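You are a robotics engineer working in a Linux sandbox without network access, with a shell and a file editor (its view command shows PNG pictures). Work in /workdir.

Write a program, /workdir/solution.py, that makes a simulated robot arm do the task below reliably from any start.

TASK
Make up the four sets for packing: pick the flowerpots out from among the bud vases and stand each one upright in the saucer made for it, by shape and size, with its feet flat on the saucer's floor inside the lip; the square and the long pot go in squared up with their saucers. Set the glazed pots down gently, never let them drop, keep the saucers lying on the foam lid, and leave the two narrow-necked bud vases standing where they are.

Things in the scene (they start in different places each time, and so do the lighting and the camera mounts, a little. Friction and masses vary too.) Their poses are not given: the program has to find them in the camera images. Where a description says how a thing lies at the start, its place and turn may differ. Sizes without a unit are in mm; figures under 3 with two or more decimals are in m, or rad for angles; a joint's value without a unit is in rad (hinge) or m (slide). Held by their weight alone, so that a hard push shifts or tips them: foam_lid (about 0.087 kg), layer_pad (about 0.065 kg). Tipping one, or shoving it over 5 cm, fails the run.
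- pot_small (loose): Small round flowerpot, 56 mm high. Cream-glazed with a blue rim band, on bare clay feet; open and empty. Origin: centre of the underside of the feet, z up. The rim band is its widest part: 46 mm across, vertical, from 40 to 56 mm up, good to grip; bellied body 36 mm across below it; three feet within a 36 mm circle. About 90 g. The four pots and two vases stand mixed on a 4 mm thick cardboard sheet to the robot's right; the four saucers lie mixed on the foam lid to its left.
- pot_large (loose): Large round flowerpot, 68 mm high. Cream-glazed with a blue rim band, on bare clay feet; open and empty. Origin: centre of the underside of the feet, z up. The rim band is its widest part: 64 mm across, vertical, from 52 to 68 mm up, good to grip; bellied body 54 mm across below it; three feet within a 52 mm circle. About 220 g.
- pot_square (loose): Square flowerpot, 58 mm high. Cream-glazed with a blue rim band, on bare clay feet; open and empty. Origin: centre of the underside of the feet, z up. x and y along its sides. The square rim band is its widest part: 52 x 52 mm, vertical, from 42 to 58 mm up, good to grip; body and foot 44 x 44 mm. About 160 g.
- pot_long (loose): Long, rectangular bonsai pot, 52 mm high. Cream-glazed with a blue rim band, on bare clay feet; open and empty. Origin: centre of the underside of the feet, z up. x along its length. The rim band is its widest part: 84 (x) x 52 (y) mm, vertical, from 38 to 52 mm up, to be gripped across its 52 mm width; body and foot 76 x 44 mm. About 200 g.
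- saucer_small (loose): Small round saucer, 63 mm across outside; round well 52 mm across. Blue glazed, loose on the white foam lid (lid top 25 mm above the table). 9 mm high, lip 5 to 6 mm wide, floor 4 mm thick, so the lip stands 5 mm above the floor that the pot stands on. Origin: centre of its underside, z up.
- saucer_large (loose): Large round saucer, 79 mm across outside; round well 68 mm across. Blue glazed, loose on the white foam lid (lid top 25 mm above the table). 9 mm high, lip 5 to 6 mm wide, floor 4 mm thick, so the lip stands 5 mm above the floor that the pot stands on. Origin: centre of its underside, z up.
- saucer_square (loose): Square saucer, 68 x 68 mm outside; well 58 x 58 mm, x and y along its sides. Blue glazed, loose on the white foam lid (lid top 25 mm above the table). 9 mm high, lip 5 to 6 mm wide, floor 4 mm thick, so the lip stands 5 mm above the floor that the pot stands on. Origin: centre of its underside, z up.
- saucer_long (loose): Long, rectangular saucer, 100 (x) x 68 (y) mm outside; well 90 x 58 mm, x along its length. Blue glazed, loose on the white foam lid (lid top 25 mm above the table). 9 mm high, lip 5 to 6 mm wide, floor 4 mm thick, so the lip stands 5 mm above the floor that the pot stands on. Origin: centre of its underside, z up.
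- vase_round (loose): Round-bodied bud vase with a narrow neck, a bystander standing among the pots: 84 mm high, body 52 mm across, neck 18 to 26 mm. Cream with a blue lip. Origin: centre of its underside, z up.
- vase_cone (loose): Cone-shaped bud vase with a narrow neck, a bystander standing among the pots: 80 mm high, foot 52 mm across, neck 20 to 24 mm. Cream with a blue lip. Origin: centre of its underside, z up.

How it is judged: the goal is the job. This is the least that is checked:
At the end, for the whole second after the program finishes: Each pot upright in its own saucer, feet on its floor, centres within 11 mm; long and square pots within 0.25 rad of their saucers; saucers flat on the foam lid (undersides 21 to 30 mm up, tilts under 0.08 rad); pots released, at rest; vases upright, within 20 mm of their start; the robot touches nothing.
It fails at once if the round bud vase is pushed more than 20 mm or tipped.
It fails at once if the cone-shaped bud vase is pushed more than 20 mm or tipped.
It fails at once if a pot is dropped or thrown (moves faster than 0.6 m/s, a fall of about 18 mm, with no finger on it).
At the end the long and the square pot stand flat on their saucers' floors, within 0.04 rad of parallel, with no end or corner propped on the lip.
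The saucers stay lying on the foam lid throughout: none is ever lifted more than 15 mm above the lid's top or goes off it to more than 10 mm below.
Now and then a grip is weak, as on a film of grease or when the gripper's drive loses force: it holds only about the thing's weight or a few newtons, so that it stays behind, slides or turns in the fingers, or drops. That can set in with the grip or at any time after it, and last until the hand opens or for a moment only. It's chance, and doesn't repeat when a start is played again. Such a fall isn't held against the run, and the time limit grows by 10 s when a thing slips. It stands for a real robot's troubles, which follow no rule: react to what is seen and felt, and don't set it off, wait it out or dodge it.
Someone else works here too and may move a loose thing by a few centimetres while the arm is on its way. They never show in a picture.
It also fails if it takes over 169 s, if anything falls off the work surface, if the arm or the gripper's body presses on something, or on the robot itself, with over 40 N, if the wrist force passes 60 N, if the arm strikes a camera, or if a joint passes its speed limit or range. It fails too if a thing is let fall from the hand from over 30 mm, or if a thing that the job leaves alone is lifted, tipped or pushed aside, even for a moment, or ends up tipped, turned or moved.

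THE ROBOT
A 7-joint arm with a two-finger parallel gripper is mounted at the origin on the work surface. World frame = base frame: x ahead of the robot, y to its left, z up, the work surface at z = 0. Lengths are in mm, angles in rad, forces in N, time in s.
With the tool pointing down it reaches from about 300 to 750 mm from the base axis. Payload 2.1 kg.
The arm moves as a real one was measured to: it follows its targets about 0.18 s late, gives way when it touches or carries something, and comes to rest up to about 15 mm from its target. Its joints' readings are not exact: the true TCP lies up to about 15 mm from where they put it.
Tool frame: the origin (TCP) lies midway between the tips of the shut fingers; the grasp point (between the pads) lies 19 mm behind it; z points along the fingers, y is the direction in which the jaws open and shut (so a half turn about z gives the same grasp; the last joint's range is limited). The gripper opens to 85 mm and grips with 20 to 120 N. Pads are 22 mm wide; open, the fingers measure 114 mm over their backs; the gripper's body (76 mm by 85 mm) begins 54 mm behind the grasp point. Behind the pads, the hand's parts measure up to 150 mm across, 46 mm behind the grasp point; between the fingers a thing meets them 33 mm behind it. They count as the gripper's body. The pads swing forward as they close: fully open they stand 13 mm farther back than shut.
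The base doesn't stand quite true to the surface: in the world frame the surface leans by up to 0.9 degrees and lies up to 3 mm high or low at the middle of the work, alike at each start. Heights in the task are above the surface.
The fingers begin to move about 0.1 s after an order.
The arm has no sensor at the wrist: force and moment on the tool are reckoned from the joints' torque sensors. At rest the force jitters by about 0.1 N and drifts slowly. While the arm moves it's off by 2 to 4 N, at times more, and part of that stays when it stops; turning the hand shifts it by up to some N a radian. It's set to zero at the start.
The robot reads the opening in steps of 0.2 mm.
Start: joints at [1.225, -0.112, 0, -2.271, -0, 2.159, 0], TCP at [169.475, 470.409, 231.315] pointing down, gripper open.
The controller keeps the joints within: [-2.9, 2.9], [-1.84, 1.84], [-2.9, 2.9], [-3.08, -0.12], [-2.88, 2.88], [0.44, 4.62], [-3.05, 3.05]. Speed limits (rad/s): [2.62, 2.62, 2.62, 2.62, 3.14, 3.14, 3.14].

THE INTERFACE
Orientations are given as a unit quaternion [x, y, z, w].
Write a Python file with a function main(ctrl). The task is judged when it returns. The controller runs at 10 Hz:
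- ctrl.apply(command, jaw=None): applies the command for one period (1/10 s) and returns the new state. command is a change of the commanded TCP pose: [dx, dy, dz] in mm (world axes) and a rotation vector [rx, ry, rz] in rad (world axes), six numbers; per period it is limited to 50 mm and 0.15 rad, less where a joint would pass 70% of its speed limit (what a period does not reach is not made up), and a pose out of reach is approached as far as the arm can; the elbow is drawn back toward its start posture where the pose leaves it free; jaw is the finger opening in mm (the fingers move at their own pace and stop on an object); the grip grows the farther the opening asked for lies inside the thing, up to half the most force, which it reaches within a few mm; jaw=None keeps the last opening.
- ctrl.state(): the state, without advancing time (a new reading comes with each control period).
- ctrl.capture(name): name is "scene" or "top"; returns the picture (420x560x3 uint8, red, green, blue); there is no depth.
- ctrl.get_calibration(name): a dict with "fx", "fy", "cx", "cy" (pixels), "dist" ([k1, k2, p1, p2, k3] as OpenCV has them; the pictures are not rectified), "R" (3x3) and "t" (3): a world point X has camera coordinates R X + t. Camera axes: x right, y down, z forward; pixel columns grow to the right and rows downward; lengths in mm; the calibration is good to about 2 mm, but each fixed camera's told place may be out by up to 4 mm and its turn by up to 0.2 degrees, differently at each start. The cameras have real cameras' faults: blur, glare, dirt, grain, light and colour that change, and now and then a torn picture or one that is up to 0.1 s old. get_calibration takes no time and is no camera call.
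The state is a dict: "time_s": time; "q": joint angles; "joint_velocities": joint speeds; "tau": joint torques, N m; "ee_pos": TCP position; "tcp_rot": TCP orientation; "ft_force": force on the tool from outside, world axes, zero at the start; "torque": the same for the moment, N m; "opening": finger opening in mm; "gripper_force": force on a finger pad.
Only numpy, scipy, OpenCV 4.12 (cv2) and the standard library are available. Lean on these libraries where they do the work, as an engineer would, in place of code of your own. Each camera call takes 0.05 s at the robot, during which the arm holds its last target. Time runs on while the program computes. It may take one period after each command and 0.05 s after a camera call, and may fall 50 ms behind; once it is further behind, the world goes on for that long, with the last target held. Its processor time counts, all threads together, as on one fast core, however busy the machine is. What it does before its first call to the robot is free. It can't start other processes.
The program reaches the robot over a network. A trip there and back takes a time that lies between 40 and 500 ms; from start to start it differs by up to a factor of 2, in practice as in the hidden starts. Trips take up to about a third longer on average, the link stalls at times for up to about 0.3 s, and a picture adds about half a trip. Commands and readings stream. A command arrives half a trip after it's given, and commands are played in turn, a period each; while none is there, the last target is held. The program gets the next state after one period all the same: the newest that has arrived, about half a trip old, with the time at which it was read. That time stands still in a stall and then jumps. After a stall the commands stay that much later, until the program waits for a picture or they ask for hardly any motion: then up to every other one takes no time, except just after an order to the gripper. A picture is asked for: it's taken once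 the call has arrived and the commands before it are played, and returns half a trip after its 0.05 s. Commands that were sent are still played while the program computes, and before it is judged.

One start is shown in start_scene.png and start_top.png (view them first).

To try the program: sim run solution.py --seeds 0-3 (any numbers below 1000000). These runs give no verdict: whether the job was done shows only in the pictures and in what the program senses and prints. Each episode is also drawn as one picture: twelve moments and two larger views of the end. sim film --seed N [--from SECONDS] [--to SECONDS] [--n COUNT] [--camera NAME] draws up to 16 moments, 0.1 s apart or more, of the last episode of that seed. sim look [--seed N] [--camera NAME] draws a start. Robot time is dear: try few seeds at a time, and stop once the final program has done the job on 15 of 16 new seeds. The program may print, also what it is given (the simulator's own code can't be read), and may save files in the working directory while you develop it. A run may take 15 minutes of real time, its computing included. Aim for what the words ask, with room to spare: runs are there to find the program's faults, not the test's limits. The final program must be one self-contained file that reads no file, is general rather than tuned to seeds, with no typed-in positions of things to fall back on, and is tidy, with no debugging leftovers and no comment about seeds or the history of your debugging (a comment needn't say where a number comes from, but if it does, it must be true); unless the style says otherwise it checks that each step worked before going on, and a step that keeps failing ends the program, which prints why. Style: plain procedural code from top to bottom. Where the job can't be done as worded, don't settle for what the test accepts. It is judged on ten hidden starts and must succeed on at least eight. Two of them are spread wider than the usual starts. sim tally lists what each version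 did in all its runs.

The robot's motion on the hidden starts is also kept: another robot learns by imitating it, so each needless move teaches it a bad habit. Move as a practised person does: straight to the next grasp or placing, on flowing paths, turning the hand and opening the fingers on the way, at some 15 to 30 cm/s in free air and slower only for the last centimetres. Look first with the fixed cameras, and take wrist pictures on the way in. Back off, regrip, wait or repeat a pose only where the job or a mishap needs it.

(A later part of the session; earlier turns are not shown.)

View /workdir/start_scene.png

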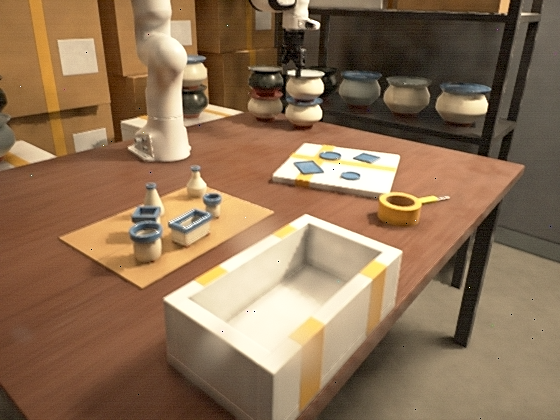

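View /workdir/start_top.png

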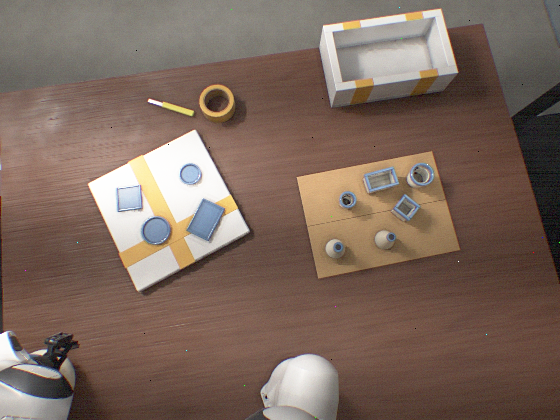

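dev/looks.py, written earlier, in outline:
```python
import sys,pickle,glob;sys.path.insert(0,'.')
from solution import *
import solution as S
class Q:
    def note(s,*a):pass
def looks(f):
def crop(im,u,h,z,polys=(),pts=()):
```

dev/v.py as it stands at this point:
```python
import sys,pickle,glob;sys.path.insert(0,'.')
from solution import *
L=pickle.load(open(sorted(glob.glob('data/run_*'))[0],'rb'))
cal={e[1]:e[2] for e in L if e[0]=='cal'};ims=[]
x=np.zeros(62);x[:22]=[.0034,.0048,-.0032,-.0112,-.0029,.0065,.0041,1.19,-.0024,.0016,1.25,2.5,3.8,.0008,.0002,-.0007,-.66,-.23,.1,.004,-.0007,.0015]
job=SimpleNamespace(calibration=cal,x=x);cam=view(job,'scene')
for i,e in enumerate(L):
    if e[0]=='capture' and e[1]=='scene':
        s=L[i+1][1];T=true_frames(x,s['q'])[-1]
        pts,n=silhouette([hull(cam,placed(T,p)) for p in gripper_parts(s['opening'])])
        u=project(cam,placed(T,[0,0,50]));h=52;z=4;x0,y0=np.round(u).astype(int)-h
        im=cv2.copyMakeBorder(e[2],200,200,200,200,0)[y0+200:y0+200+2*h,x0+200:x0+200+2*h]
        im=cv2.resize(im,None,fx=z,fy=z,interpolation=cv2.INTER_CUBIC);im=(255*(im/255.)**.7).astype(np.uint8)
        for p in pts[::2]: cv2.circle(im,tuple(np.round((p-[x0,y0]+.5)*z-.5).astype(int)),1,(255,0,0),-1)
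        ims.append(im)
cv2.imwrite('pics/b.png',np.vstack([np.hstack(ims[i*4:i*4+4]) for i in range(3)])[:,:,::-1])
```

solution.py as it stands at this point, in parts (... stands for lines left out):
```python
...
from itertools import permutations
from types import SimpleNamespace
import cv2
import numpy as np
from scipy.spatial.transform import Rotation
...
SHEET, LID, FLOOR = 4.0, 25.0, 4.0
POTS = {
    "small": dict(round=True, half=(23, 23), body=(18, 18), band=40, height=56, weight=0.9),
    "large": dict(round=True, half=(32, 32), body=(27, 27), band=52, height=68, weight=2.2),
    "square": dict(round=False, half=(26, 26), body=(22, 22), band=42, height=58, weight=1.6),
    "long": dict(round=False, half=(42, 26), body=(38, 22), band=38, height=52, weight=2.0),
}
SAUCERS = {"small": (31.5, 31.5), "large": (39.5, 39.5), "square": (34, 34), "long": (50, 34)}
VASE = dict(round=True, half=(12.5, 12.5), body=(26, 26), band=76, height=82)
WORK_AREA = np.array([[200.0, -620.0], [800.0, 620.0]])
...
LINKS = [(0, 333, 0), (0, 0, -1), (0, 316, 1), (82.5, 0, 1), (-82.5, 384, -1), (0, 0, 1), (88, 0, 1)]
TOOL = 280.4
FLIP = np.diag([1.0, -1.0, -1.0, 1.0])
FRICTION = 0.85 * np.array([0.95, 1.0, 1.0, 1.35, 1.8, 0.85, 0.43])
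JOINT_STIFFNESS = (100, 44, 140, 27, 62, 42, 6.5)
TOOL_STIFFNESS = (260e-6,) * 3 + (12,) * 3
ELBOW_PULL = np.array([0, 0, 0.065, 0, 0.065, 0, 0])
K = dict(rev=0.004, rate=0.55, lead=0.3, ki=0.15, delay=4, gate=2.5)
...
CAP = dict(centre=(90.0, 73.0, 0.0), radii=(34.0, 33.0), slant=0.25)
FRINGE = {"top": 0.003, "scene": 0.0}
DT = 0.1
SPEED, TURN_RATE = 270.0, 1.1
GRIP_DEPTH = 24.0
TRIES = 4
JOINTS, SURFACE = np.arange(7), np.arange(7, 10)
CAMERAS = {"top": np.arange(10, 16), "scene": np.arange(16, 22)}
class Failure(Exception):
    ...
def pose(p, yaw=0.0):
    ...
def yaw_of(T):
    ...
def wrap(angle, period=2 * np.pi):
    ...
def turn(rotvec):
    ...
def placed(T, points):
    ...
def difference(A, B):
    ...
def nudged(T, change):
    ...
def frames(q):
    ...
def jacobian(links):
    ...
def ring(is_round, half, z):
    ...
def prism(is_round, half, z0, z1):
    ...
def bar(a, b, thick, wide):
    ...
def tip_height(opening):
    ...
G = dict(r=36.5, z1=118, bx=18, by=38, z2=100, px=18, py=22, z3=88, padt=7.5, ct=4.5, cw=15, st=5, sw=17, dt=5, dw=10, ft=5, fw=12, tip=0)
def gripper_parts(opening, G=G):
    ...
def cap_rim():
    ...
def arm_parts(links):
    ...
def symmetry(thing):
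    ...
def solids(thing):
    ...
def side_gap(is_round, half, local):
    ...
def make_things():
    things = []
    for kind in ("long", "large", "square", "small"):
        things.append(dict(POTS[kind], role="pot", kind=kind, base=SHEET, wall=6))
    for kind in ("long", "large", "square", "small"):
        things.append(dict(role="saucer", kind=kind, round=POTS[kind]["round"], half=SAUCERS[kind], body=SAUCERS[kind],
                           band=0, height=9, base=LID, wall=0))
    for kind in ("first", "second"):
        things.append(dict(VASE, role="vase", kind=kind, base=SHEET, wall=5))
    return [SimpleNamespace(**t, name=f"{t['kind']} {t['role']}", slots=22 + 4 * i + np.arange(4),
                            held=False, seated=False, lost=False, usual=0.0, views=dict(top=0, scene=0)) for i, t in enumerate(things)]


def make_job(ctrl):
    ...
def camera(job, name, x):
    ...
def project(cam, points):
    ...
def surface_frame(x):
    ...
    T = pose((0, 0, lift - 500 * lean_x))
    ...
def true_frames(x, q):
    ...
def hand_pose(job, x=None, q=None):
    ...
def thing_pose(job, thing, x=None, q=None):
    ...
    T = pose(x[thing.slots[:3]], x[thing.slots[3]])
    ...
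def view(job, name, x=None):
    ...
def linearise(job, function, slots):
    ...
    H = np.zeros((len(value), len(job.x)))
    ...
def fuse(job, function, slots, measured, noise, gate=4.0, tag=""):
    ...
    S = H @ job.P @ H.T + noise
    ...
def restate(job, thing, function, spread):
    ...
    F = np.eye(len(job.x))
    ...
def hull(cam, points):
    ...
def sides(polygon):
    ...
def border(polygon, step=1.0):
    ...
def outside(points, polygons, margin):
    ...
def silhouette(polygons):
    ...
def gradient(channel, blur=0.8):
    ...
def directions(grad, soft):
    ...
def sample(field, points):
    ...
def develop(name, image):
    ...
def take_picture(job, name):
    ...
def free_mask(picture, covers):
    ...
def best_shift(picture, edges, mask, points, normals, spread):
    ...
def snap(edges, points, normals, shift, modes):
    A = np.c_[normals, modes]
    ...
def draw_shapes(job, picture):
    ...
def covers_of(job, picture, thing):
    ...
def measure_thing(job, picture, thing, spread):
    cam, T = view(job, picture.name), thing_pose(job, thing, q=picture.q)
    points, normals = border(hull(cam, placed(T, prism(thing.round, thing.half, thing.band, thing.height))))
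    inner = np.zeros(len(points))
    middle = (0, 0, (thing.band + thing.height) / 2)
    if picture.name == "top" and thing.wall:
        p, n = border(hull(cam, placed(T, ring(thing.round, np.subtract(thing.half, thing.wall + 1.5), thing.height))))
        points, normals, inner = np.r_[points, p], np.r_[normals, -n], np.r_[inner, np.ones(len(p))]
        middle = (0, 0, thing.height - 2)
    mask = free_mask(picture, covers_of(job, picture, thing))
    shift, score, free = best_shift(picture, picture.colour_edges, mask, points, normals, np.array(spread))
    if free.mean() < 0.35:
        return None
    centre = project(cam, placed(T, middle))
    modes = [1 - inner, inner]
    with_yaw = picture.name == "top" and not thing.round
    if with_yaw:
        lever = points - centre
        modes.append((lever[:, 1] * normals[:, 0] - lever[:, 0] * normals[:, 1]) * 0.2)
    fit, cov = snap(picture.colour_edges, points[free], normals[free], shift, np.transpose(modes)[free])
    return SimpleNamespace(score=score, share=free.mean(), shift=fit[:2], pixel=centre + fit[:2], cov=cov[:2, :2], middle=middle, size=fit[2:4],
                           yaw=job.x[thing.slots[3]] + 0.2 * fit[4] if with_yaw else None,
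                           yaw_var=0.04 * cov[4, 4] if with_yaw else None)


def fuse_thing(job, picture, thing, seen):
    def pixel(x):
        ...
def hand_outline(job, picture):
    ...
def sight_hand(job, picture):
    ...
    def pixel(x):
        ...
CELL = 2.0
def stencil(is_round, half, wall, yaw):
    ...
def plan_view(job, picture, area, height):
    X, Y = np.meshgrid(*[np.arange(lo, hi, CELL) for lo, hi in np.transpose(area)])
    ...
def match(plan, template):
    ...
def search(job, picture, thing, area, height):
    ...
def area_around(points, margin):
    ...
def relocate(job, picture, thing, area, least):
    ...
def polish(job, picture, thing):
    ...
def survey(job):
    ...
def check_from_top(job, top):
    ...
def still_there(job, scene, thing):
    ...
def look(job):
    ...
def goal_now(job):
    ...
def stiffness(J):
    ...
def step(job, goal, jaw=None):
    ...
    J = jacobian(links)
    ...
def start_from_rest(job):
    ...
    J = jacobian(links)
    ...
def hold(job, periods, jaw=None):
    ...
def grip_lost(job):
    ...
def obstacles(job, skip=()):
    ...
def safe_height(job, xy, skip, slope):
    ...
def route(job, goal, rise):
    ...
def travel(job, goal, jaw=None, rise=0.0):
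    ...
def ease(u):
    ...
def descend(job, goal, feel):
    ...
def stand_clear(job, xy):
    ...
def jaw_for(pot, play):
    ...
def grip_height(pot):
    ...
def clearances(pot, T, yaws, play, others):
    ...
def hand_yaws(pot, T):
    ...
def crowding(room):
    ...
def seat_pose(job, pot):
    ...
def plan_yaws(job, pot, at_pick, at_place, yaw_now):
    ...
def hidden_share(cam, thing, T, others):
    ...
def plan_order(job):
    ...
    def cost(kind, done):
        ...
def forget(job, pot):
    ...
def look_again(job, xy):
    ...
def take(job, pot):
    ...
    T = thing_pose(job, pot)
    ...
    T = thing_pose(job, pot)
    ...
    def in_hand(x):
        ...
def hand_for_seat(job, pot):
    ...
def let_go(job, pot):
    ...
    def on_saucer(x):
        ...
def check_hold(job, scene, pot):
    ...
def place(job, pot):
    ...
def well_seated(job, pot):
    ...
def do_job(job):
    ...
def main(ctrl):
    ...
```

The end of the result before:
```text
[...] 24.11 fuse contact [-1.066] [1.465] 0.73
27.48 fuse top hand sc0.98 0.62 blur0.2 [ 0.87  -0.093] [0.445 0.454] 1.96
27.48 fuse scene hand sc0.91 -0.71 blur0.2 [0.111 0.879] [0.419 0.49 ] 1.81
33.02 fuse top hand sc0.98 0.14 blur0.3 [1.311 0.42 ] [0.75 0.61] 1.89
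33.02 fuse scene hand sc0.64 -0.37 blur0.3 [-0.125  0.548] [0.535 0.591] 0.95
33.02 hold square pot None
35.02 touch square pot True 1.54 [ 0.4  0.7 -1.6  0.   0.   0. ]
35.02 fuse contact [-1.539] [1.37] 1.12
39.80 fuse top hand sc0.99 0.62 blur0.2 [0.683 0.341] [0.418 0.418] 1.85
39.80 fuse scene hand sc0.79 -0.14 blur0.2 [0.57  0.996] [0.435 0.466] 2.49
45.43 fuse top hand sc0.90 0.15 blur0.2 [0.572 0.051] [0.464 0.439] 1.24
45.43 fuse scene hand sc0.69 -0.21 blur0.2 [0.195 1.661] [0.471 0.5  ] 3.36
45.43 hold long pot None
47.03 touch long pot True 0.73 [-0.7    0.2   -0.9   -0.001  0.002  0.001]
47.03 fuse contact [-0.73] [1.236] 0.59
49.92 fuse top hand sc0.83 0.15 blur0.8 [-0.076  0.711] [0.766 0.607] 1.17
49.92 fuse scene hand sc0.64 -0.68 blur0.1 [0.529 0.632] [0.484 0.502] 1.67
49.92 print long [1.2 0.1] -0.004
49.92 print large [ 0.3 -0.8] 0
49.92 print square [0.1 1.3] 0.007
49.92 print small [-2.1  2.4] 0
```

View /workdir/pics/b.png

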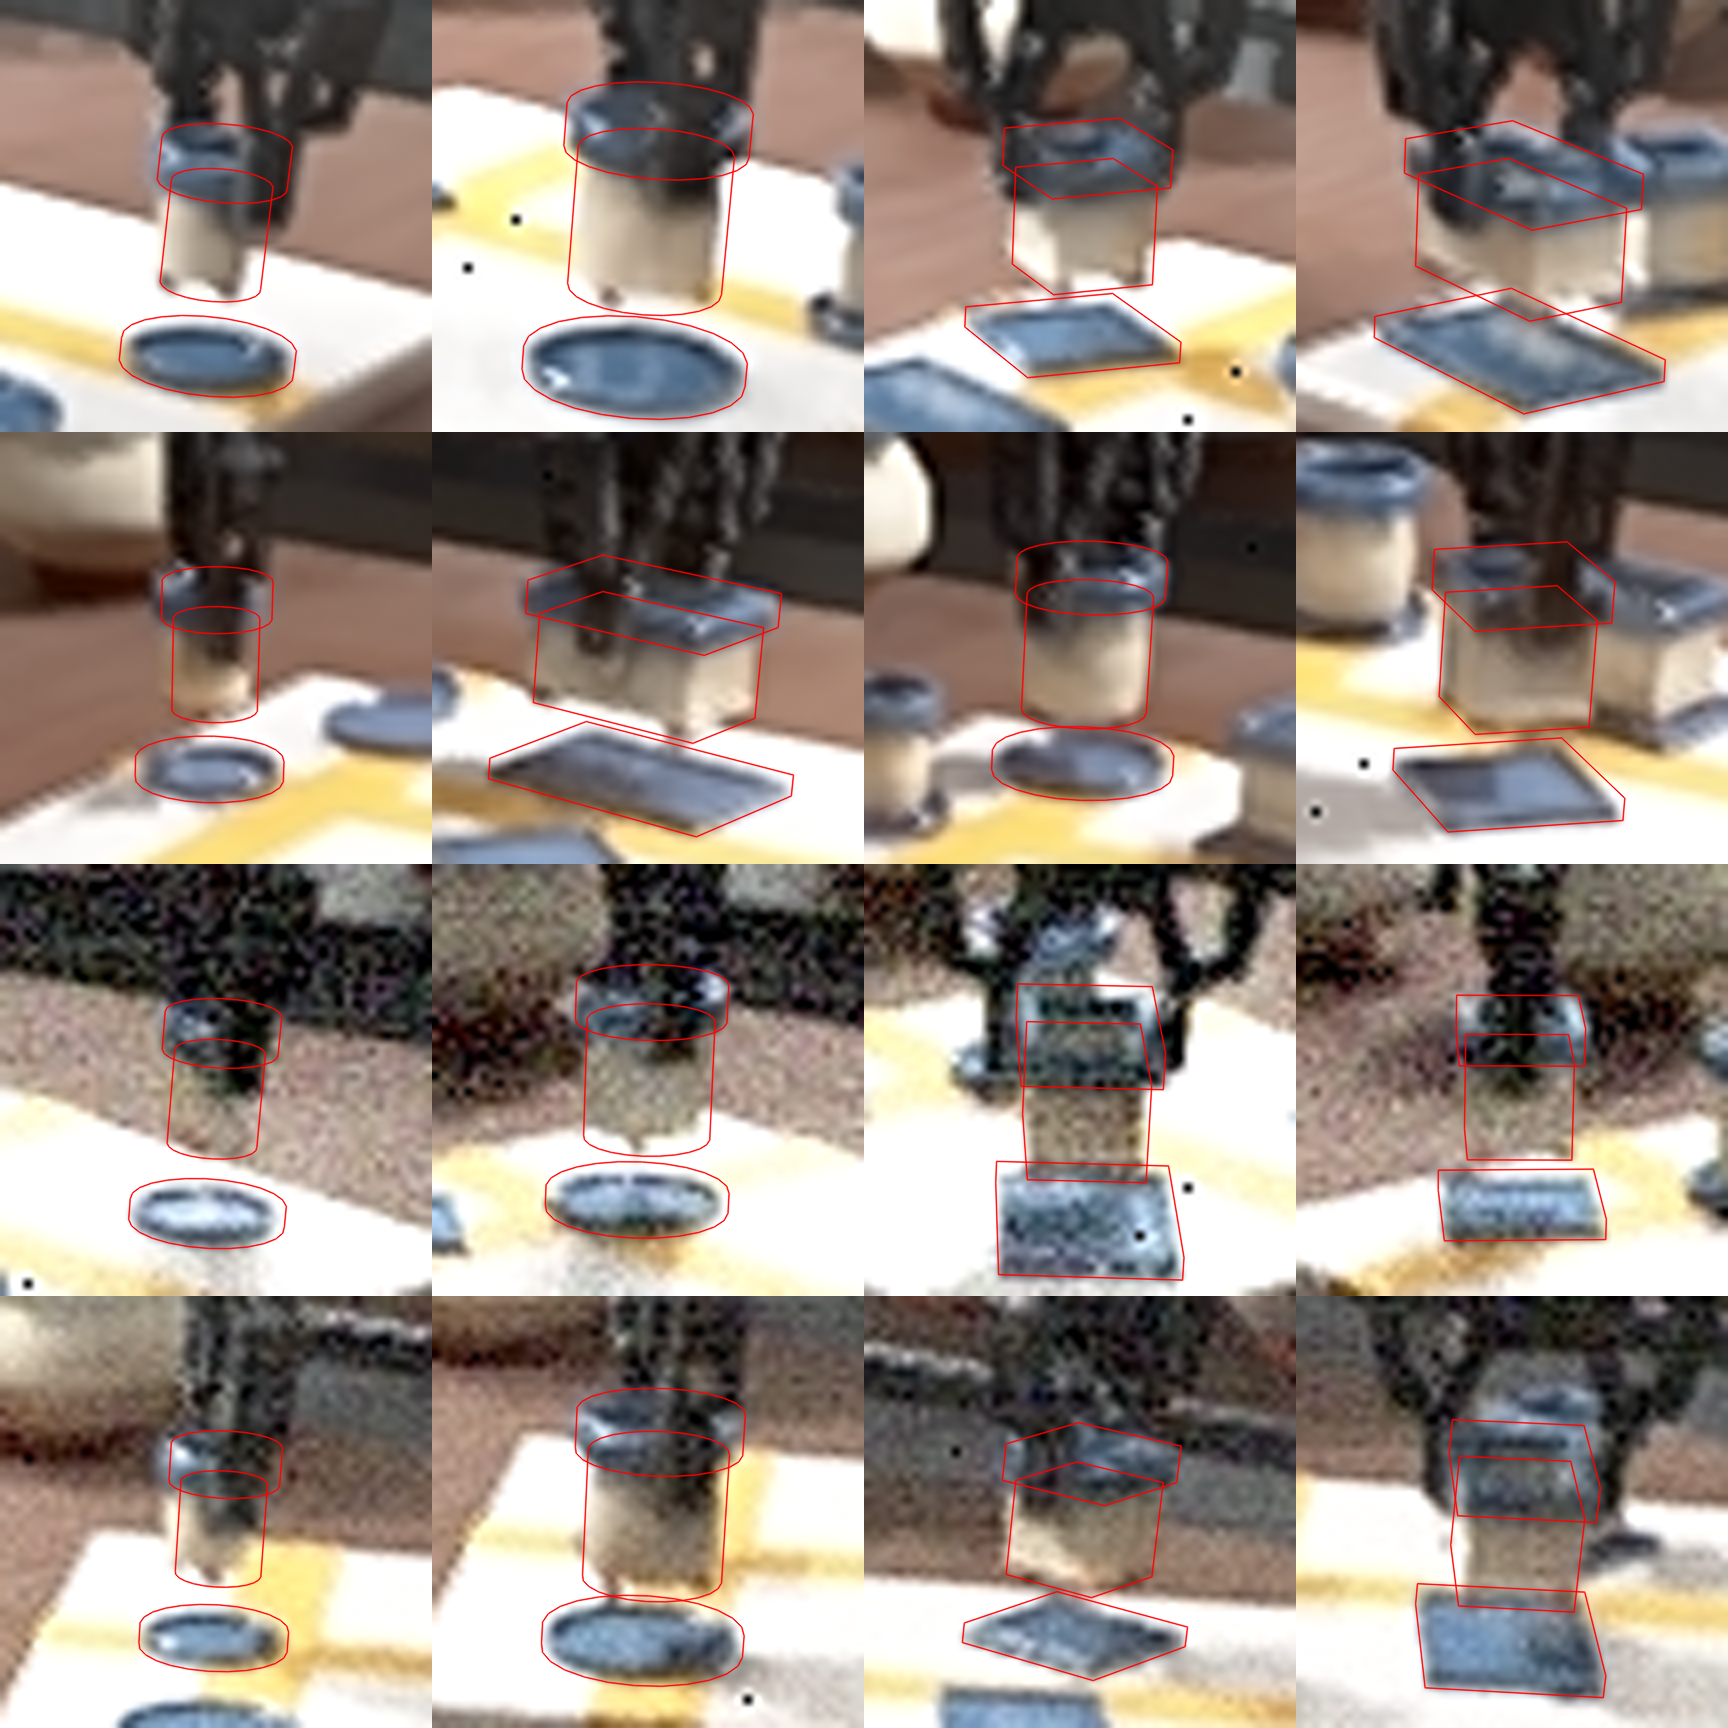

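```bash
cd /workdir; cat > dev/gfit.py <<'E'
import sys;sys.path.insert(0,'dev')
from looks import *
from multiprocessing import Pool
DATA=[]
for f in sorted(glob.glob('data/run_*'))[1:]:
    for job,p in looks(f)[:9]:
        sc=p['scene'];draw_shapes(job,sc);sight_hand(job,p['top']);sight_hand(job,sc);draw_shapes(job,sc)
        pts,n,cov=hand_outline(job,sc);mask=free_mask(sc,cov)
        sh,score,free=best_shift(sc,sc.light_edges,mask,pts,n,np.array([.8,.8]))
        if score>.7: DATA.append((job,sc,mask,sh,directions(sc.light_edges,6.)))
print(len(DATA))
def score(g):
    S.G.update(g);tot=0
    for job,sc,mask,sh,U in DATA:
        cam=view(job,'scene');T=true_frames(job.x,sc.q)[-1]
        sc.gripper=[hull(cam,placed(T,p)) for p in gripper_parts(sc.opening)]
        pts,n,_=hand_outline(job,sc);fr=sample(mask,(pts+sh)[None])[0]>.5;pts,n=pts[fr],n[fr]
        fit,_=snap(sc.light_edges,pts,n,sh,np.ones(len(pts)))
        at=pts+fit[:2]+fit[2]*n
        t=np.linspace(-2,2,17);gg=np.einsum("ptk,pk->pt",sample(sc.light_edges,at[:,None]+t[:,None]*n[:,None]),n)
        tot+=(np.clip(gg[:,8]/np.maximum(gg.max(1),8),0,1)**3-.25).sum()
    return tot/len(DATA)
g=dict(S.G);best=score(g);print(best)
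with Pool(4) as P:
  for st in(3,2,1,1):
    for k in g:
        if k=='tip':continue
        c=[{**g,k:g[k]+d*st*(.5 if g[k]<10 else 1)} for d in(-2,-1,1,2)];r=P.map(score,c)
        if max(r)>best+.05: best=max(r);g=c[int(np.argmax(r))]
    print(best,g)
for d in(-3,-2,-1,1,2,3):print(d,score({**g,'tip':d}))
E
time OMP_NUM_THREADS=1 python3 dev/gfit.py
```

```text
42
65.79399328825791
79.68974412457999 {'r': 36.5, 'z1': 124, 'bx': 12, 'by': 32, 'z2': 100, 'px': 18, 'py': 28, 'z3': 82, 'padt': 10.5, 'ct': 4.5, 'cw': 12, 'st': 2.0, 'sw': 17, 'dt': 5, 'dw': 4, 'ft': 5, 'fw': 12, 'tip': 0}
83.39817580853496 {'r': 36.5, 'z1': 126, 'bx': 10, 'by': 32, 'z2': 100, 'px': 18, 'py': 26, 'z3': 82, 'padt': 8.5, 'ct': 4.5, 'cw': 12, 'st': 2.0, 'sw': 15, 'dt': 4.0, 'dw': 3.0, 'ft': 5, 'fw': 12, 'tip': 0}
86.18709672228313 {'r': 36.5, 'z1': 127, 'bx': 10, 'by': 32, 'z2': 102, 'px': 18, 'py': 26, 'z3': 80, 'padt': 7.5, 'ct': 4.5, 'cw': 13, 'st': 3.0, 'sw': 15, 'dt': 4.0, 'dw': 3.0, 'ft': 5, 'fw': 13, 'tip': 0}
88.41865303445941 {'r': 37.5, 'z1': 127, 'bx': 10, 'by': 33, 'z2': 102, 'px': 18, 'py': 25, 'z3': 80, 'padt': 8.5, 'ct': 4.5, 'cw': 13, 'st': 4.0, 'sw': 15, 'dt': 4.0, 'dw': 3.0, 'ft': 5, 'fw': 13, 'tip': 0}
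-3 86.00570803600502
-2 86.98287269523611
-1 87.85812034905076
1 88.53627138823323
2 88.08179779816264
3 87.58703092807146

real	0m46.070s
user	2m19.807s
sys	0m0.503s
```

```bash
cd /workdir; sed -i "s/^G = dict.*/G = dict(r=37.5, z1=127, bx=12, by=33, z2=102, px=18, py=25, z3=80, padt=8.5, ct=4.5, cw=13, st=4, sw=15, dt=4, dw=4, ft=5, fw=13, tip=0)/" solution.py
cat > dev/extract.py <<'E'
import sys;sys.path.insert(0,'dev')
from looks import *
OUT=[]
for f in sorted(glob.glob('data/run_*'))[1:]:
    L=pickle.load(open(f,'rb'));LK=looks(f);M=[];seen_done=set()
    states=[e[-1] for e in L if e[0] in('apply','state')]
    sg=np.zeros(7);last=states[0]['q'].copy();SG={}
    for s in states:
        d=s['q']-last;sg=np.clip(sg+d/.002,-1,1);last=s['q'].copy();SG[s['time_s']]=(sg.copy(),s['tau'])
    fin=LK[-1][0]
    caps=[(e[1],e[2],L[i+1][1]) for i,e in enumerate(L) if e[0]=='capture']
    job=LK[0][0];job.x[:22]=fin.x[:22];pics={}
    for n,im,s in caps[:5]:
        if n in pics: continue
        p=develop(n,im);p.q,p.opening,p.blur,p.t=s['q'],s['opening'],0,s['time_s'];pics[n]=p
    def hand(job,p):
        got=[];old=S.fuse
        S.fuse=lambda job,fn,sl,m,noise,**k:got.append((m,noise))
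        P=job.P;job.P=fin.P;draw_shapes(job,p);sight_hand(job,p);job.P=P;S.fuse=old
        if got: M.append(dict(k='hand',cam=p.name,q=p.q,px=got[0][0],noise=got[0][1],sg=SG[p.t],opening=p.opening,held=bool(job.holding),first=p is pics['scene']))
    for n,p in pics.items():
        draw_shapes(job,p)
        for i,t in enumerate(job.things[:8]):
            s=measure_thing(job,p,t,(.8,.8))
            if s and s.score>.7 and s.share>.8: M.append(dict(k='obj',cam=n,i=i,px=s.pixel,mid=s.middle[2]+t.base))
    x0=np.array([job.x[t.slots[:2]] for t in job.things[:8]])
    hand(job,pics['scene'])
    ev={};st=None;cur=None
    for e in L:
        if e[0] in('apply','state'): st=e[-1]
        if e[0]=='note':
            if e[1]=='plan':cur=[t.name for t in job.things].index(e[2])
            if e[1]=='close':ev[cur]=[st]
            if e[1]=='touch':ev[cur]=ev[cur][:1]+[st]
    for job,p in LK:
        job.x[:22]=fin.x[:22]
        for n in p: hand(job,p[n])
        for i,t in enumerate(job.things[:4]):
            if t.seated and i not in seen_done:
                s=measure_thing(job,p['top'],t,(1,1))
                if s and s.share>.9 and s.score>.7:
                    seen_done.add(i);M.append(dict(k='placed',i=i,px=s.pixel,mid=s.middle[2]+29,a=ev[i][0]['q'],b=ev[i][1]['q'],sa=SG[ev[i][0]['time_s']],sb=SG[ev[i][1]['time_s']]))
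    OUT.append(dict(cal=fin.calibration,M=M,x0=x0,x=fin.x))
pickle.dump(OUT,open('data/meas.pk','wb'));print([len(o['M']) for o in OUT])
E
cat > dev/batch.py <<'E'
import sys;sys.path.insert(0,'dev')
from looks import *
D=[d for d in pickle.load(open('data/meas.pk','rb')) if any(m['k']=='placed' for m in d['M'])]
names=dict(plane=[3,.01,.01],cap=[5,5,2],hz=[3,3],vb=[1,1],mean=[.01]*7,flex=[3e-4]*7,lash=[.002]*7,f=[.003]*2)
sl={};n=0
for k,v in names.items(): sl[k]=slice(n,n+len(v));n+=len(v)
NS_=n;SP=np.r_[[.006]*7,([2.5]*3+[.002]*3)*2,[30]*16]
def res(d,g,p):
    x=np.r_[p[:7]+g[sl['mean']],g[sl['plane']],p[7:19]];job=SimpleNamespace(calibration=d['cal'],x=x)
    cams={n:view(job,n) for n in('top','scene')};xy=d['x0']+p[19:].reshape(8,2);R=[];K=[]
    for j,c in enumerate(cams.values()): c['fx']=c['fx']*(1+g[sl['f']][j]);c['fy']=c['fy']*(1+g[sl['f']][j])
    fr=lambda q,s:true_frames(x,q-g[sl['flex']]*s[1]-g[sl['lash']]*s[0])
    for m in d['M']:
        if m['k']=='obj':
            r=m['px']-project(cams[m['cam']],[*xy[m['i']],m['mid']])
            if m['cam']=='scene': r[1]-=g[sl['vb']][m['i']//4]
            R+=list(r/(.2 if m['cam']=='top' else .4));K+=[m['cam']+'obj'+a for a in 'uv']
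        elif m['k']=='hand':
            F=fr(m['q'],m['sg'])
            P=placed(F[5],np.add(CAP['centre'],g[sl['cap']])) if m['cam']=='top' else placed(F[-1],(0,0,70+g[sl['hz']][int(m['held'])]))
            R+=list((m['px']-project(cams[m['cam']],P))/.4);K+=[m['cam']+('first' if m['first'] else 'held' if m['held'] else 'hand')+a for a in 'uv']
        else:
            A,B=fr(m['a'],m['sa'])[-1],fr(m['b'],m['sb'])[-1]
            u=placed(np.linalg.inv(A),[*xy[m['i']],4]);u[1]=0;P=placed(B,u)
            R+=[(P[2]-29)/.6]+list((m['px']-project(cams['top'],[P[0],P[1],m['mid']]))/.4);K+=['contact','placedu','placedv']
    return np.array(R),K
lin=[]
gs=np.concatenate([v for v in names.values()])
for d in D:
    r0,K=res(d,np.zeros(NS_),np.zeros(35))
    Jg=np.array([(res(d,np.eye(NS_)[i]*gs[i]*.1,np.zeros(35))[0]-r0)*10 for i in range(NS_)]).T
    Jp=np.array([(res(d,np.zeros(NS_),np.eye(35)[i]*SP[i]*.02)[0]-r0)*50 for i in range(35)]).T
    lin.append((r0,Jg,Jp,K))
from scipy.linalg import block_diag
r=np.concatenate([l[0] for l in lin]);K=np.concatenate([l[3] for l in lin])
def fit(use,show=False,js=1):
    m=np.zeros(NS_)
    for k in use:m[sl[k]]=1
    A=np.hstack([np.vstack([l[1] for l in lin])*m,block_diag(*[l[2]*np.r_[[js]*7,[1]*28] for l in lin])]);w=np.ones(len(r))
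    for _ in range(6):
        H=A.T@(A*w[:,None])+np.eye(A.shape[1]);z=-np.linalg.solve(H,A.T@(w*r));e=r+A@z;w=1/(1+(e/2.5)**2)
    print(use,js,'evidence %.1f'%((6.25*np.log(1+(e/2.5)**2)).sum()+z@z+np.linalg.slogdet(H)[1]))
    if show:
        sd=np.sqrt(np.diag(np.linalg.inv(H)))
        for k in use: print('  ',k,(z[:NS_]*gs)[sl[k]]*(1000 if names[k][-1]<.1 else 1),'+-',(sd[:NS_]*gs)[sl[k]]*(1000 if names[k][-1]<.1 else 1))
        print('  ',{str(k):(round(float(e[K==k].mean()),1),round(float(e[K==k].std()),1)) for k in sorted(set(K))})
        print((z[NS_:].reshape(-1,35)*SP*np.r_[[js]*7,[1]*28])[:,:7]*1000)
b=['plane','cap','hz','vb']
fit(['plane']);fit(b);fit(b+['mean']);fit(b+['flex']);fit(b+['lash']);fit(b+['f']);fit(b+['mean','lash']);fit(b+['mean','flex'],1);fit(b+['mean','flex','lash'],1)
for js in(.2,.4,.7):fit(b+['mean','flex'],0,js)
E
export OMP_NUM_THREADS=1; python3 dev/extract.py; python3 dev/batch.py
```

```text
[31, 39, 37, 38, 39, 39]
['plane'] 1 evidence 1191.8
['plane', 'cap', 'hz', 'vb'] 1 evidence 1186.9
['plane', 'cap', 'hz', 'vb', 'mean'] 1 evidence 1164.4
['plane', 'cap', 'hz', 'vb', 'flex'] 1 evidence 1167.2
['plane', 'cap', 'hz', 'vb', 'lash'] 1 evidence 1197.0
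['plane', 'cap', 'hz', 'vb', 'f'] 1 evidence 1181.8
['plane', 'cap', 'hz', 'vb', 'mean', 'lash'] 1 evidence 1174.6
['plane', 'cap', 'hz', 'vb', 'mean', 'flex'] 1 evidence 1159.4
   plane [2254.529   -3.986    9.886] +- [1331.135    1.491    0.39 ]
   cap [-0.478 -2.051  0.46 ] +- [1.174 1.861 0.995]
   hz [1.137 1.169] +- [1.26  1.296]
   vb [-0.926 -0.884] +- [0.525 0.404]
   mean [  0.771   1.079   1.624  -5.665  10.603 -12.246  -0.544] +- [3.138 4.473 3.235 3.957 5.259 5.02  9.537]
   flex [ 0.086  0.039  0.37   0.234  0.141  0.051 -0.001] +- [0.219 0.052 0.147 0.116 0.292 0.292 0.3  ]
   {'contact': (0.1, 1.2), 'placedu': (0.1, 0.6), 'placedv': (-0.2, 0.6), 'scenefirstu': (0.1, 0.3), 'scenefirstv': (0.9, 1.3), 'scenehandu': (0.1, 0.5), 'scenehandv': (-0.1, 1.2), 'sceneheldu': (0.1, 0.6), 'sceneheldv': (0.2, 1.1), 'sceneobju': (-0.3, 1.2), 'sceneobjv': (-0.1, 0.9), 'tophandu': (0.3, 0.5), 'tophandv': (0.1, 0.4), 'topheldu': (-0.2, 0.7), 'topheldv': (0.1, 0.6), 'topobju': (-0.1, 0.2), 'topobjv': (-0.0, 0.3)}
[[-2.458  1.26   2.787  0.474 -1.148 -2.046  0.209]
 [-0.454 -0.816 -1.02  -1.963  1.505  1.886 -0.155]
 [ 1.257  0.015 -0.103 -0.183  0.12  -2.311 -0.038]
 [ 0.204 -1.759 -0.288 -1.312  1.992  0.37  -0.376]
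 [ 1.741  1.662 -0.73   0.916  1.357 -2.326  0.163]]
['plane', 'cap', 'hz', 'vb', 'mean', 'flex', 'lash'] 1 evidence 1167.2
   plane [2106.407   -4.352   10.326] +- [1351.64     1.507    0.467]
   cap [-1.16  -1.034  0.553] +- [1.266 1.92  1.005]
   hz [1.206 0.838] +- [1.264 1.302]
   vb [-0.876 -0.741] +- [0.527 0.41 ]
   mean [  0.448   2.514   2.16   -3.825  10.539 -12.146  -0.142] +- [3.175 4.576 3.261 4.123 5.296 5.178 9.554]
   flex [ 0.139  0.031  0.358  0.315  0.135 -0.013 -0.001] +- [0.23  0.053 0.148 0.13  0.293 0.294 0.3  ]
   lash [-0.112  0.636  0.129 -0.226 -0.946  1.905 -0.097] +- [0.488 0.35  0.48  0.242 0.937 0.876 1.995]
   {'contact': (0.1, 1.0), 'placedu': (0.1, 0.6), 'placedv': (-0.3, 0.6), 'scenefirstu': (0.2, 0.4), 'scenefirstv': (0.8, 1.3), 'scenehandu': (0.1, 0.4), 'scenehandv': (-0.1, 1.2), 'sceneheldu': (-0.1, 0.5), 'sceneheldv': (0.2, 1.1), 'sceneobju': (-0.3, 1.2), 'sceneobjv': (-0.1, 0.9), 'tophandu': (0.1, 0.5), 'tophandv': (0.1, 0.4), 'topheldu': (-0.1, 0.7), 'topheldv': (0.1, 0.7), 'topobju': (-0.0, 0.2), 'topobjv': (0.0, 0.3)}
[[-1.73   1.573  1.885  0.718 -1.137 -2.391  0.242]
 [-0.651 -0.371 -0.66  -1.454  1.119  1.807 -0.128]
 [ 0.945 -0.095  0.154 -0.216  0.26  -2.096 -0.08 ]
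 [-0.027 -1.448  0.046 -0.894  2.272  0.414 -0.361]
 [ 1.62   1.211 -0.603  0.44   1.289 -2.119  0.274]]
['plane', 'cap', 'hz', 'vb', 'mean', 'flex'] 0.2 evidence 1120.5
['plane', 'cap', 'hz', 'vb', 'mean', 'flex'] 0.4 evidence 1132.1
['plane', 'cap', 'hz', 'vb', 'mean', 'flex'] 0.7 evidence 1147.2
```

```bash
cd /workdir; cat > dev/v.py <<'E'
import sys;sys.path.insert(0,'dev')
from looks import *
R={}
for f in sorted(glob.glob('data/run_*'))[2:]:
    for job,p in looks(f)[:1]:
      for n in p:
        sc=p[n];draw_shapes(job,sc)
        for t in job.things[4:8]:
            ce=sc.colour_edges;a=measure_thing(job,sc,t,(.8,.8))
            sc.colour_edges=gradient(sc.image[...,0].astype(np.float32) if n=='scene' else sc.image[...,1].astype(np.float32));b=measure_thing(job,sc,t,(.8,.8));sc.colour_edges=ce
            if a and b and a.share>.9: R.setdefault(n,[]).append(np.r_[a.shift,b.shift,a.pixel-b.pixel,a.size[0],b.size[0],a.score,b.score])
for n in R: print(n,'\n',np.mean(R[n],0),'\n',np.std(R[n],0))
E
python3 dev/v.py; sed -i 's/^b=\[.*/b=["plane","cap","hz"]/; /^fit(/d; /^for js/d' dev/batch.py; cat >> dev/batch.py <<'E'
fit(b+['mean'],1,.2);fit(b+['mean','vb'],1,.2);fit(b+['mean','vb','flex'],0,.2);fit(b+['mean','vb','f'],1,.2);fit(['plane','mean'],1,.2)
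E
python3 dev/batch.py | grep -v "^ *\["'[[ -]'
```

```text
top 
 [ 0.025 -0.018  0.535  0.216 -0.509 -0.234 -0.429  0.132  0.964  0.966] 
 [0.095 0.106 0.435 0.536 0.474 0.558 0.235 0.274 0.015 0.017]
scene 
 [-0.11  -0.112 -0.064  0.576 -0.046 -0.688 -1.141 -0.615  0.895  0.963] 
 [0.511 0.298 0.272 0.188 0.598 0.402 0.367 0.14  0.035 0.026]
['plane', 'cap', 'hz', 'mean'] 0.2 evidence 1125.4
   plane [3121.219   -4.668   10.168] +- [966.534   1.444   0.366]
   cap [-2.367  0.595  1.226] +- [0.929 1.445 0.957]
   hz [0.896 0.508] +- [1.089 1.133]
   mean [  0.839   6.821   2.861  -7.219   7.313 -16.852   0.118] +- [1.828 1.438 2.001 2.094 4.696 3.758 9.491]
   {'contact': (-0.2, 1.4), 'placedu': (0.1, 0.6), 'placedv': (-0.4, 0.6), 'scenefirstu': (0.0, 0.4), 'scenefirstv': (1.3, 1.2), 'scenehandu': (0.1, 0.6), 'scenehandv': (-0.1, 1.2), 'sceneheldu': (0.0, 0.5), 'sceneheldv': (0.2, 1.1), 'sceneobju': (-0.3, 1.2), 'sceneobjv': (-0.2, 0.9), 'tophandu': (0.3, 0.6), 'tophandv': (0.1, 0.4), 'topheldu': (-0.4, 0.9), 'topheldv': (0.1, 0.6), 'topobju': (-0.1, 0.2), 'topobjv': (0.0, 0.3)}
['plane', 'cap', 'hz', 'mean', 'vb'] 0.2 evidence 1125.9
   plane [1727.395   -4.195   10.011] +- [1267.522    1.449    0.38 ]
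   cap [-2.213 -0.195  1.259] +- [0.943 1.51  0.957]
   hz [1.915 1.706] +- [1.184 1.257]
   mean [  1.079   6.762   2.725  -7.314   7.385 -15.814  -0.164] +- [1.835 1.443 2.012 2.1   4.697 3.854 9.493]
   vb [-0.932 -0.873] +- [0.521 0.401]
   {'contact': (-0.0, 1.4), 'placedu': (0.1, 0.6), 'placedv': (-0.4, 0.6), 'scenefirstu': (-0.0, 0.4), 'scenefirstv': (1.1, 1.2), 'scenehandu': (0.1, 0.6), 'scenehandv': (-0.1, 1.2), 'sceneheldu': (-0.0, 0.5), 'sceneheldv': (0.2, 1.1), 'sceneobju': (-0.2, 1.2), 'sceneobjv': (-0.1, 0.9), 'tophandu': (0.3, 0.6), 'tophandv': (0.1, 0.4), 'topheldu': (-0.4, 0.9), 'topheldv': (0.1, 0.5), 'topobju': (-0.0, 0.2), 'topobjv': (0.0, 0.3)}
['plane', 'cap', 'hz', 'mean', 'vb', 'flex'] 0.2 evidence 1120.5
['plane', 'cap', 'hz', 'mean', 'vb', 'f'] 0.2 evidence 1125.5
   plane [2389.396   -4.003   10.035] +- [1508.618    1.451    0.38 ]
   cap [-1.62   0.536  0.973] +- [1.002 1.588 0.968]
   hz [2.092 1.911] +- [1.205 1.273]
   mean [  0.841   6.504   2.535  -7.827   8.824 -13.103  -0.251] +- [1.845 1.456 2.012 2.139 4.758 4.114 9.493]
   vb [-0.764 -0.711] +- [0.559 0.437]
   f [-2.179 -2.223] +- [1.59  1.458]
   {'contact': (-0.0, 1.4), 'placedu': (0.1, 0.6), 'placedv': (-0.3, 0.6), 'scenefirstu': (-0.1, 0.4), 'scenefirstv': (0.8, 1.2), 'scenehandu': (0.0, 0.6), 'scenehandv': (-0.1, 1.2), 'sceneheldu': (0.1, 0.5), 'sceneheldv': (0.2, 1.1), 'sceneobju': (-0.3, 1.2), 'sceneobjv': (-0.1, 0.9), 'tophandu': (0.3, 0.6), 'tophandv': (0.1, 0.4), 'topheldu': (-0.4, 0.9), 'topheldv': (0.1, 0.5), 'topobju': (-0.0, 0.2), 'topobjv': (0.0, 0.3)}
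['plane', 'mean'] 0.2 evidence 1121.4
   plane [2278.74    -4.527   10.037] +- [586.128   1.34    0.356]
   mean [  0.871   5.216   2.197 -11.607  12.501  -8.395   0.899] +- [1.813 1.185 1.825 1.355 1.487 1.803 9.485]
   {'contact': (-0.1, 1.4), 'placedu': (0.2, 0.6), 'placedv': (-0.3, 0.6), 'scenefirstu': (0.0, 0.4), 'scenefirstv': (1.0, 1.2), 'scenehandu': (0.2, 0.6), 'scenehandv': (-0.2, 1.2), 'sceneheldu': (0.1, 0.5), 'sceneheldv': (0.3, 1.1), 'sceneobju': (-0.4, 1.2), 'sceneobjv': (-0.2, 0.9), 'tophandu': (0.3, 0.8), 'tophandv': (0.2, 0.4), 'topheldu': (-0.2, 0.9), 'topheldv': (0.1, 0.6), 'topobju': (-0.1, 0.2), 'topobjv': (-0.0, 0.3)}
```

```bash
cd /workdir; sed -i 's/band=0, height=9/band=5, height=9/' solution.py
python3 - <<'E'
s=open('dev/looks.py').read()
s=s.replace("pics={}\n","pics={}\n            for t in job.things[4:8]: t.band=5\n",1)
open('dev/looks.py','w').write(s)
E
export OMP_NUM_THREADS=1; python3 dev/extract.py; sed -i '/^fit(/d' dev/batch.py; echo "fit(['plane','mean'],1,.2);fit(['plane','mean','cap'],1,.2);fit(['plane','mean','cap','vb','hz'],1,.2)" >> dev/batch.py; python3 dev/batch.py | grep -v "^ *\["'[[ -]'
cat > dev/v.py <<'E'
import sys;sys.path.insert(0,'dev')
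from looks import *
ims=[]
for f in sorted(glob.glob('data/run_*'))[2:]:
    job,p=looks(f)[1]
    X,Y=np.meshgrid(np.arange(950,450,-1.),np.arange(100,-600,-1.),indexing='ij')
    row=[]
    for z in(0,110):
        im=sample(p['top'].image,project(view(job,'top'),np.dstack([X,Y,X*0+z])))
        for x in range(500,950,50): cv2.line(im,(0,950-x),(700,950-x),(255,0,0),1);cv2.putText(im,str(x),(0,950-x),0,.5,(0,255,0))
        row.append(im)
    im=sample(p['scene'].image,project(view(job,'scene'),np.dstack([X,Y,X*0+110])))
    for x in range(500,950,50): cv2.line(im,(0,950-x),(700,950-x),(255,0,0),1)
    ims+=row+[im]
sheet(ims[:6],3)
E
python3 dev/v.py
```

View /workdir/pics/b.png

```text
[31, 39, 37, 38, 39, 39]
['plane', 'mean'] 0.2 evidence 1133.0
   plane [1223.913   -4.28     9.244] +- [591.253   1.332   0.357]
   mean [  1.829   5.235   1.089 -11.968  13.482  -6.946   0.595] +- [1.819 1.188 1.831 1.355 1.489 1.808 9.487]
   {'contact': (0.4, 1.3), 'placedu': (0.1, 0.6), 'placedv': (-0.5, 0.6), 'scenefirstu': (-0.3, 0.4), 'scenefirstv': (0.7, 1.1), 'scenehandu': (0.1, 0.6), 'scenehandv': (-0.1, 1.2), 'sceneheldu': (-0.1, 0.5), 'sceneheldv': (0.0, 1.2), 'sceneobju': (-0.2, 1.2), 'sceneobjv': (0.1, 0.9), 'tophandu': (0.2, 0.8), 'tophandv': (0.2, 0.5), 'topheldu': (-0.2, 1.0), 'topheldv': (0.0, 0.5), 'topobju': (-0.1, 0.2), 'topobjv': (0.0, 0.3)}
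['plane', 'mean', 'cap'] 0.2 evidence 1132.1
   plane [1769.985   -3.961    9.465] +- [627.588   1.355   0.366]
   mean [  1.739   5.927   1.713  -7.605   8.103 -16.129  -0.011] +- [1.822 1.347 1.977 2.088 4.658 3.75  9.493]
   cap [-1.893 -0.972  1.175] +- [0.913 1.229 0.95 ]
   {'contact': (0.4, 1.4), 'placedu': (0.1, 0.6), 'placedv': (-0.5, 0.6), 'scenefirstu': (-0.3, 0.4), 'scenefirstv': (0.9, 1.2), 'scenehandu': (0.0, 0.6), 'scenehandv': (-0.1, 1.2), 'sceneheldu': (-0.1, 0.5), 'sceneheldv': (0.1, 1.1), 'sceneobju': (-0.0, 1.2), 'sceneobjv': (0.1, 0.9), 'tophandu': (0.2, 0.6), 'tophandv': (0.1, 0.4), 'topheldu': (-0.3, 1.0), 'topheldv': (0.0, 0.5), 'topobju': (-0.0, 0.2), 'topobjv': (0.1, 0.3)}
['plane', 'mean', 'cap', 'vb', 'hz'] 0.2 evidence 1120.2
   plane [1020.458   -4.856    9.985] +- [1264.985    1.445    0.38 ]
   mean [  1.116   6.615   2.759  -8.486   6.973 -13.105  -0.496] +- [1.837 1.443 2.014 2.101 4.702 3.856 9.495]
   cap [-1.588 -0.194  1.4  ] +- [0.943 1.51  0.958]
   vb [-1.239 -0.26 ] +- [0.52 0.4 ]
   hz [2.017 1.765] +- [1.184 1.256]
   {'contact': (-0.0, 1.4), 'placedu': (0.0, 0.6), 'placedv': (-0.5, 0.6), 'scenefirstu': (-0.1, 0.4), 'scenefirstv': (1.1, 1.2), 'scenehandu': (0.1, 0.6), 'scenehandv': (-0.1, 1.2), 'sceneheldu': (-0.1, 0.5), 'sceneheldv': (0.2, 1.1), 'sceneobju': (-0.1, 1.2), 'sceneobjv': (-0.0, 0.5), 'tophandu': (0.3, 0.6), 'tophandv': (0.1, 0.4), 'topheldu': (-0.3, 1.0), 'topheldv': (0.1, 0.5), 'topobju': (-0.0, 0.2), 'topobjv': (0.1, 0.3)}
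```

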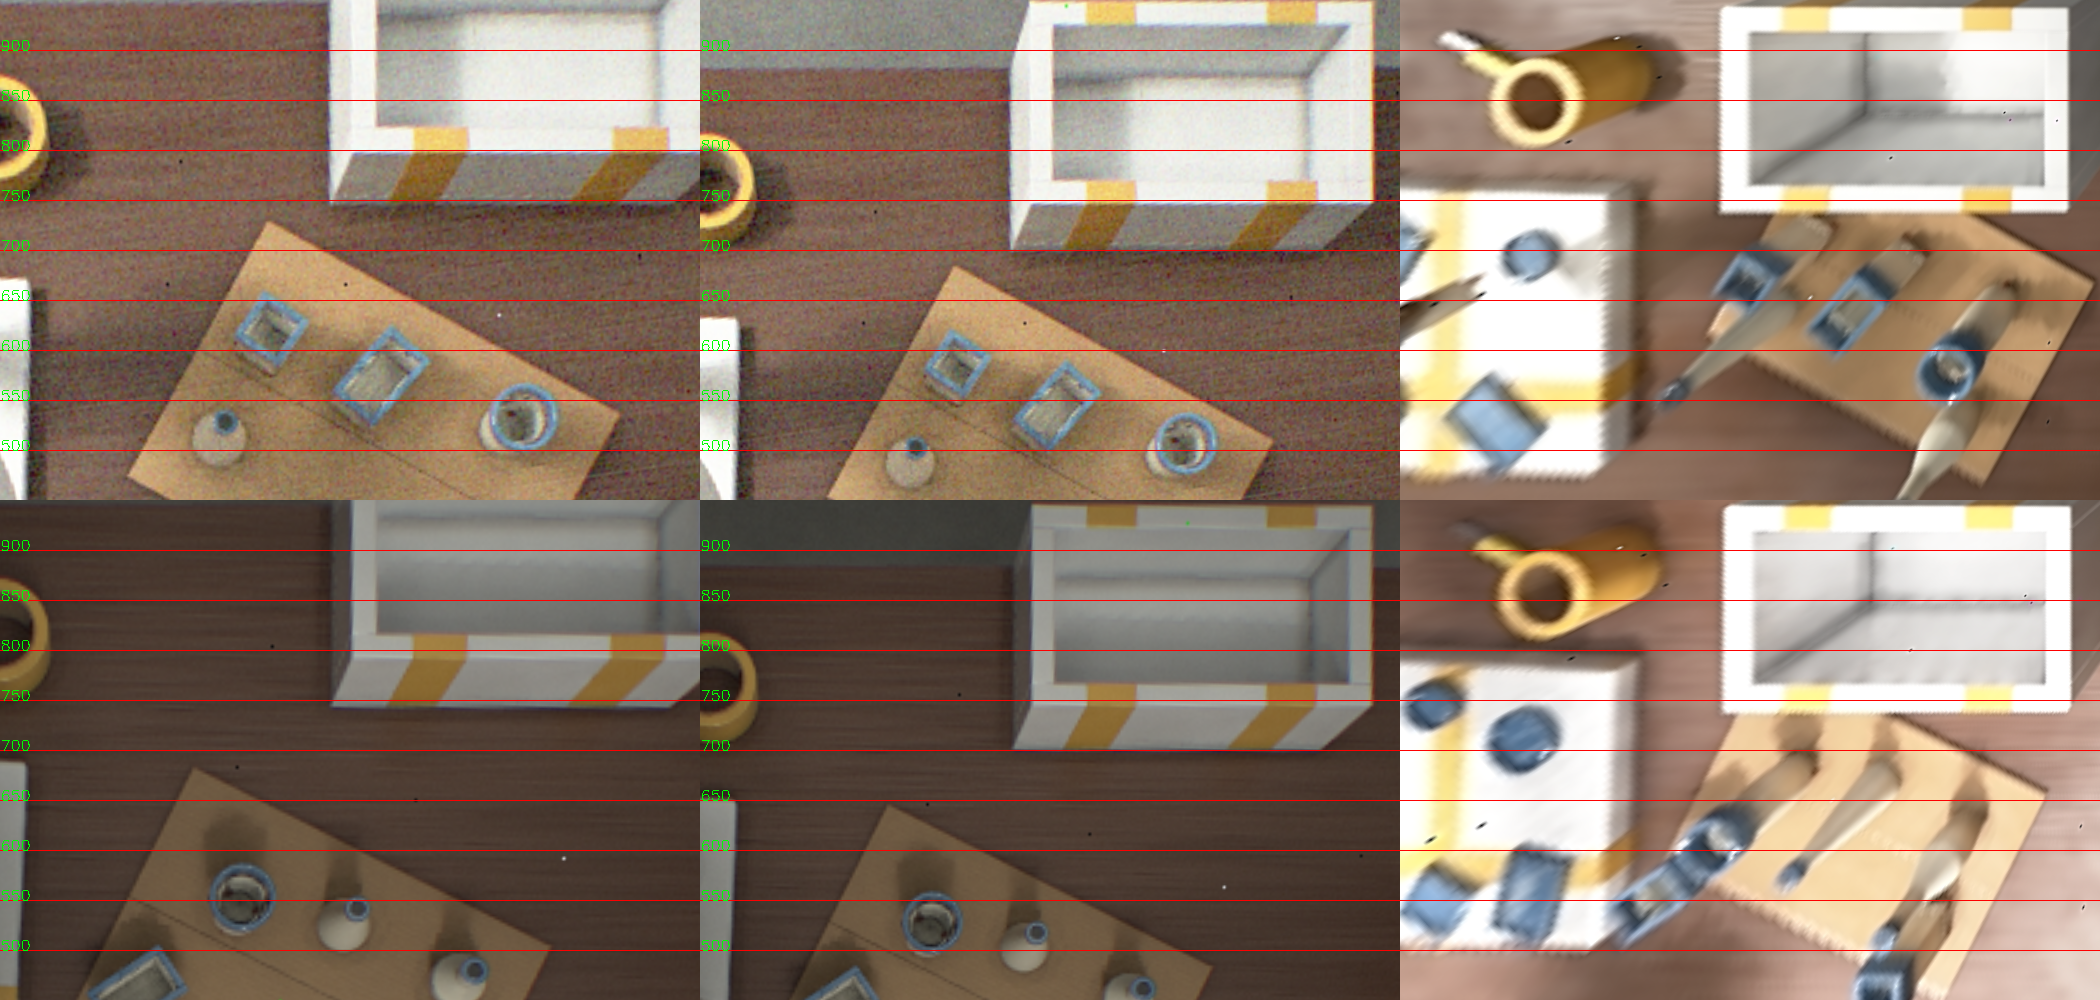

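```bash
cd /workdir; sed -i 's/band=5, height=9/band=0, height=9/; s/prism(thing.round, thing.half, thing.band, thing.height))))\n    inner/XX/' solution.py
python3 - <<'E'
s=open('solution.py').read()
s=s.replace("prism(thing.round, thing.half, thing.band, thing.height))))\n    inner","prism(thing.round, thing.half, thing.band + 5, thing.height))))\n    inner").replace("(thing.band + thing.height) / 2","(thing.band + 5 + thing.height) / 2")
open('solution.py','w').write(s)
s=open('dev/looks.py').read().replace("            for t in job.things[4:8]: t.band=5\n","")
open('dev/looks.py','w').write(s)
E
export OMP_NUM_THREADS=1; python3 dev/extract.py;  python3 dev/batch.py | grep -v "^ *\["'[[ -]'; cp solution.py dev/solution_v1.py
```

```text
[32, 39, 37, 38, 39, 39]
['plane', 'mean'] 0.2 evidence 1116.5
   plane [326.312  -4.25    9.649] +- [586.434   1.333   0.356]
   mean [  1.496   5.157   1.438 -11.563  13.022  -7.715  -0.107] +- [1.816 1.185 1.828 1.354 1.489 1.803 9.485]
   {'contact': (0.1, 1.4), 'placedu': (0.1, 0.5), 'placedv': (-0.4, 0.6), 'scenefirstu': (-0.1, 0.4), 'scenefirstv': (0.8, 1.1), 'scenehandu': (0.2, 0.6), 'scenehandv': (-0.2, 1.2), 'sceneheldu': (-0.0, 0.5), 'sceneheldv': (0.2, 1.1), 'sceneobju': (-0.2, 1.2), 'sceneobjv': (0.0, 0.6), 'tophandu': (0.3, 0.8), 'tophandv': (0.2, 0.5), 'topheldu': (-0.2, 1.0), 'topheldv': (0.1, 0.5), 'topobju': (-0.1, 0.2), 'topobjv': (0.0, 0.3)}
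['plane', 'mean', 'cap'] 0.2 evidence 1115.5
   plane [807.942  -3.982   9.865] +- [622.548   1.357   0.365]
   mean [  1.527   6.017   2.156  -7.258   6.731 -16.468  -0.68 ] +- [1.819 1.344 1.974 2.087 4.652 3.743 9.49 ]
   cap [-1.951 -0.632  1.406] +- [0.912 1.227 0.948]
   {'contact': (0.1, 1.4), 'placedu': (0.0, 0.6), 'placedv': (-0.5, 0.6), 'scenefirstu': (-0.1, 0.4), 'scenefirstv': (1.0, 1.2), 'scenehandu': (0.1, 0.6), 'scenehandv': (-0.2, 1.2), 'sceneheldu': (-0.1, 0.5), 'sceneheldv': (0.2, 1.1), 'sceneobju': (-0.1, 1.2), 'sceneobjv': (-0.0, 0.6), 'tophandu': (0.3, 0.6), 'tophandv': (0.1, 0.4), 'topheldu': (-0.3, 1.0), 'topheldv': (0.1, 0.5), 'topobju': (-0.0, 0.2), 'topobjv': (0.0, 0.3)}
['plane', 'mean', 'cap', 'vb', 'hz'] 0.2 evidence 1122.1
   plane [593.22   -4.442   9.939] +- [1265.738    1.448    0.38 ]
   mean [  1.324   6.664   2.623  -7.704   5.96  -14.984  -0.924] +- [1.836 1.444 2.013 2.1   4.697 3.856 9.493]
   cap [-1.906 -0.063  1.586] +- [0.943 1.511 0.957]
   vb [-0.739 -0.409] +- [0.521 0.401]
   hz [1.939 1.744] +- [1.184 1.256]
   {'contact': (0.0, 1.4), 'placedu': (0.0, 0.6), 'placedv': (-0.5, 0.6), 'scenefirstu': (-0.1, 0.4), 'scenefirstv': (1.1, 1.2), 'scenehandu': (0.1, 0.6), 'scenehandv': (-0.1, 1.2), 'sceneheldu': (-0.1, 0.5), 'sceneheldv': (0.2, 1.1), 'sceneobju': (-0.1, 1.2), 'sceneobjv': (-0.0, 0.6), 'tophandu': (0.3, 0.6), 'tophandv': (0.1, 0.4), 'topheldu': (-0.3, 1.0), 'topheldv': (0.1, 0.5), 'topobju': (-0.0, 0.2), 'topobjv': (0.0, 0.3)}
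```

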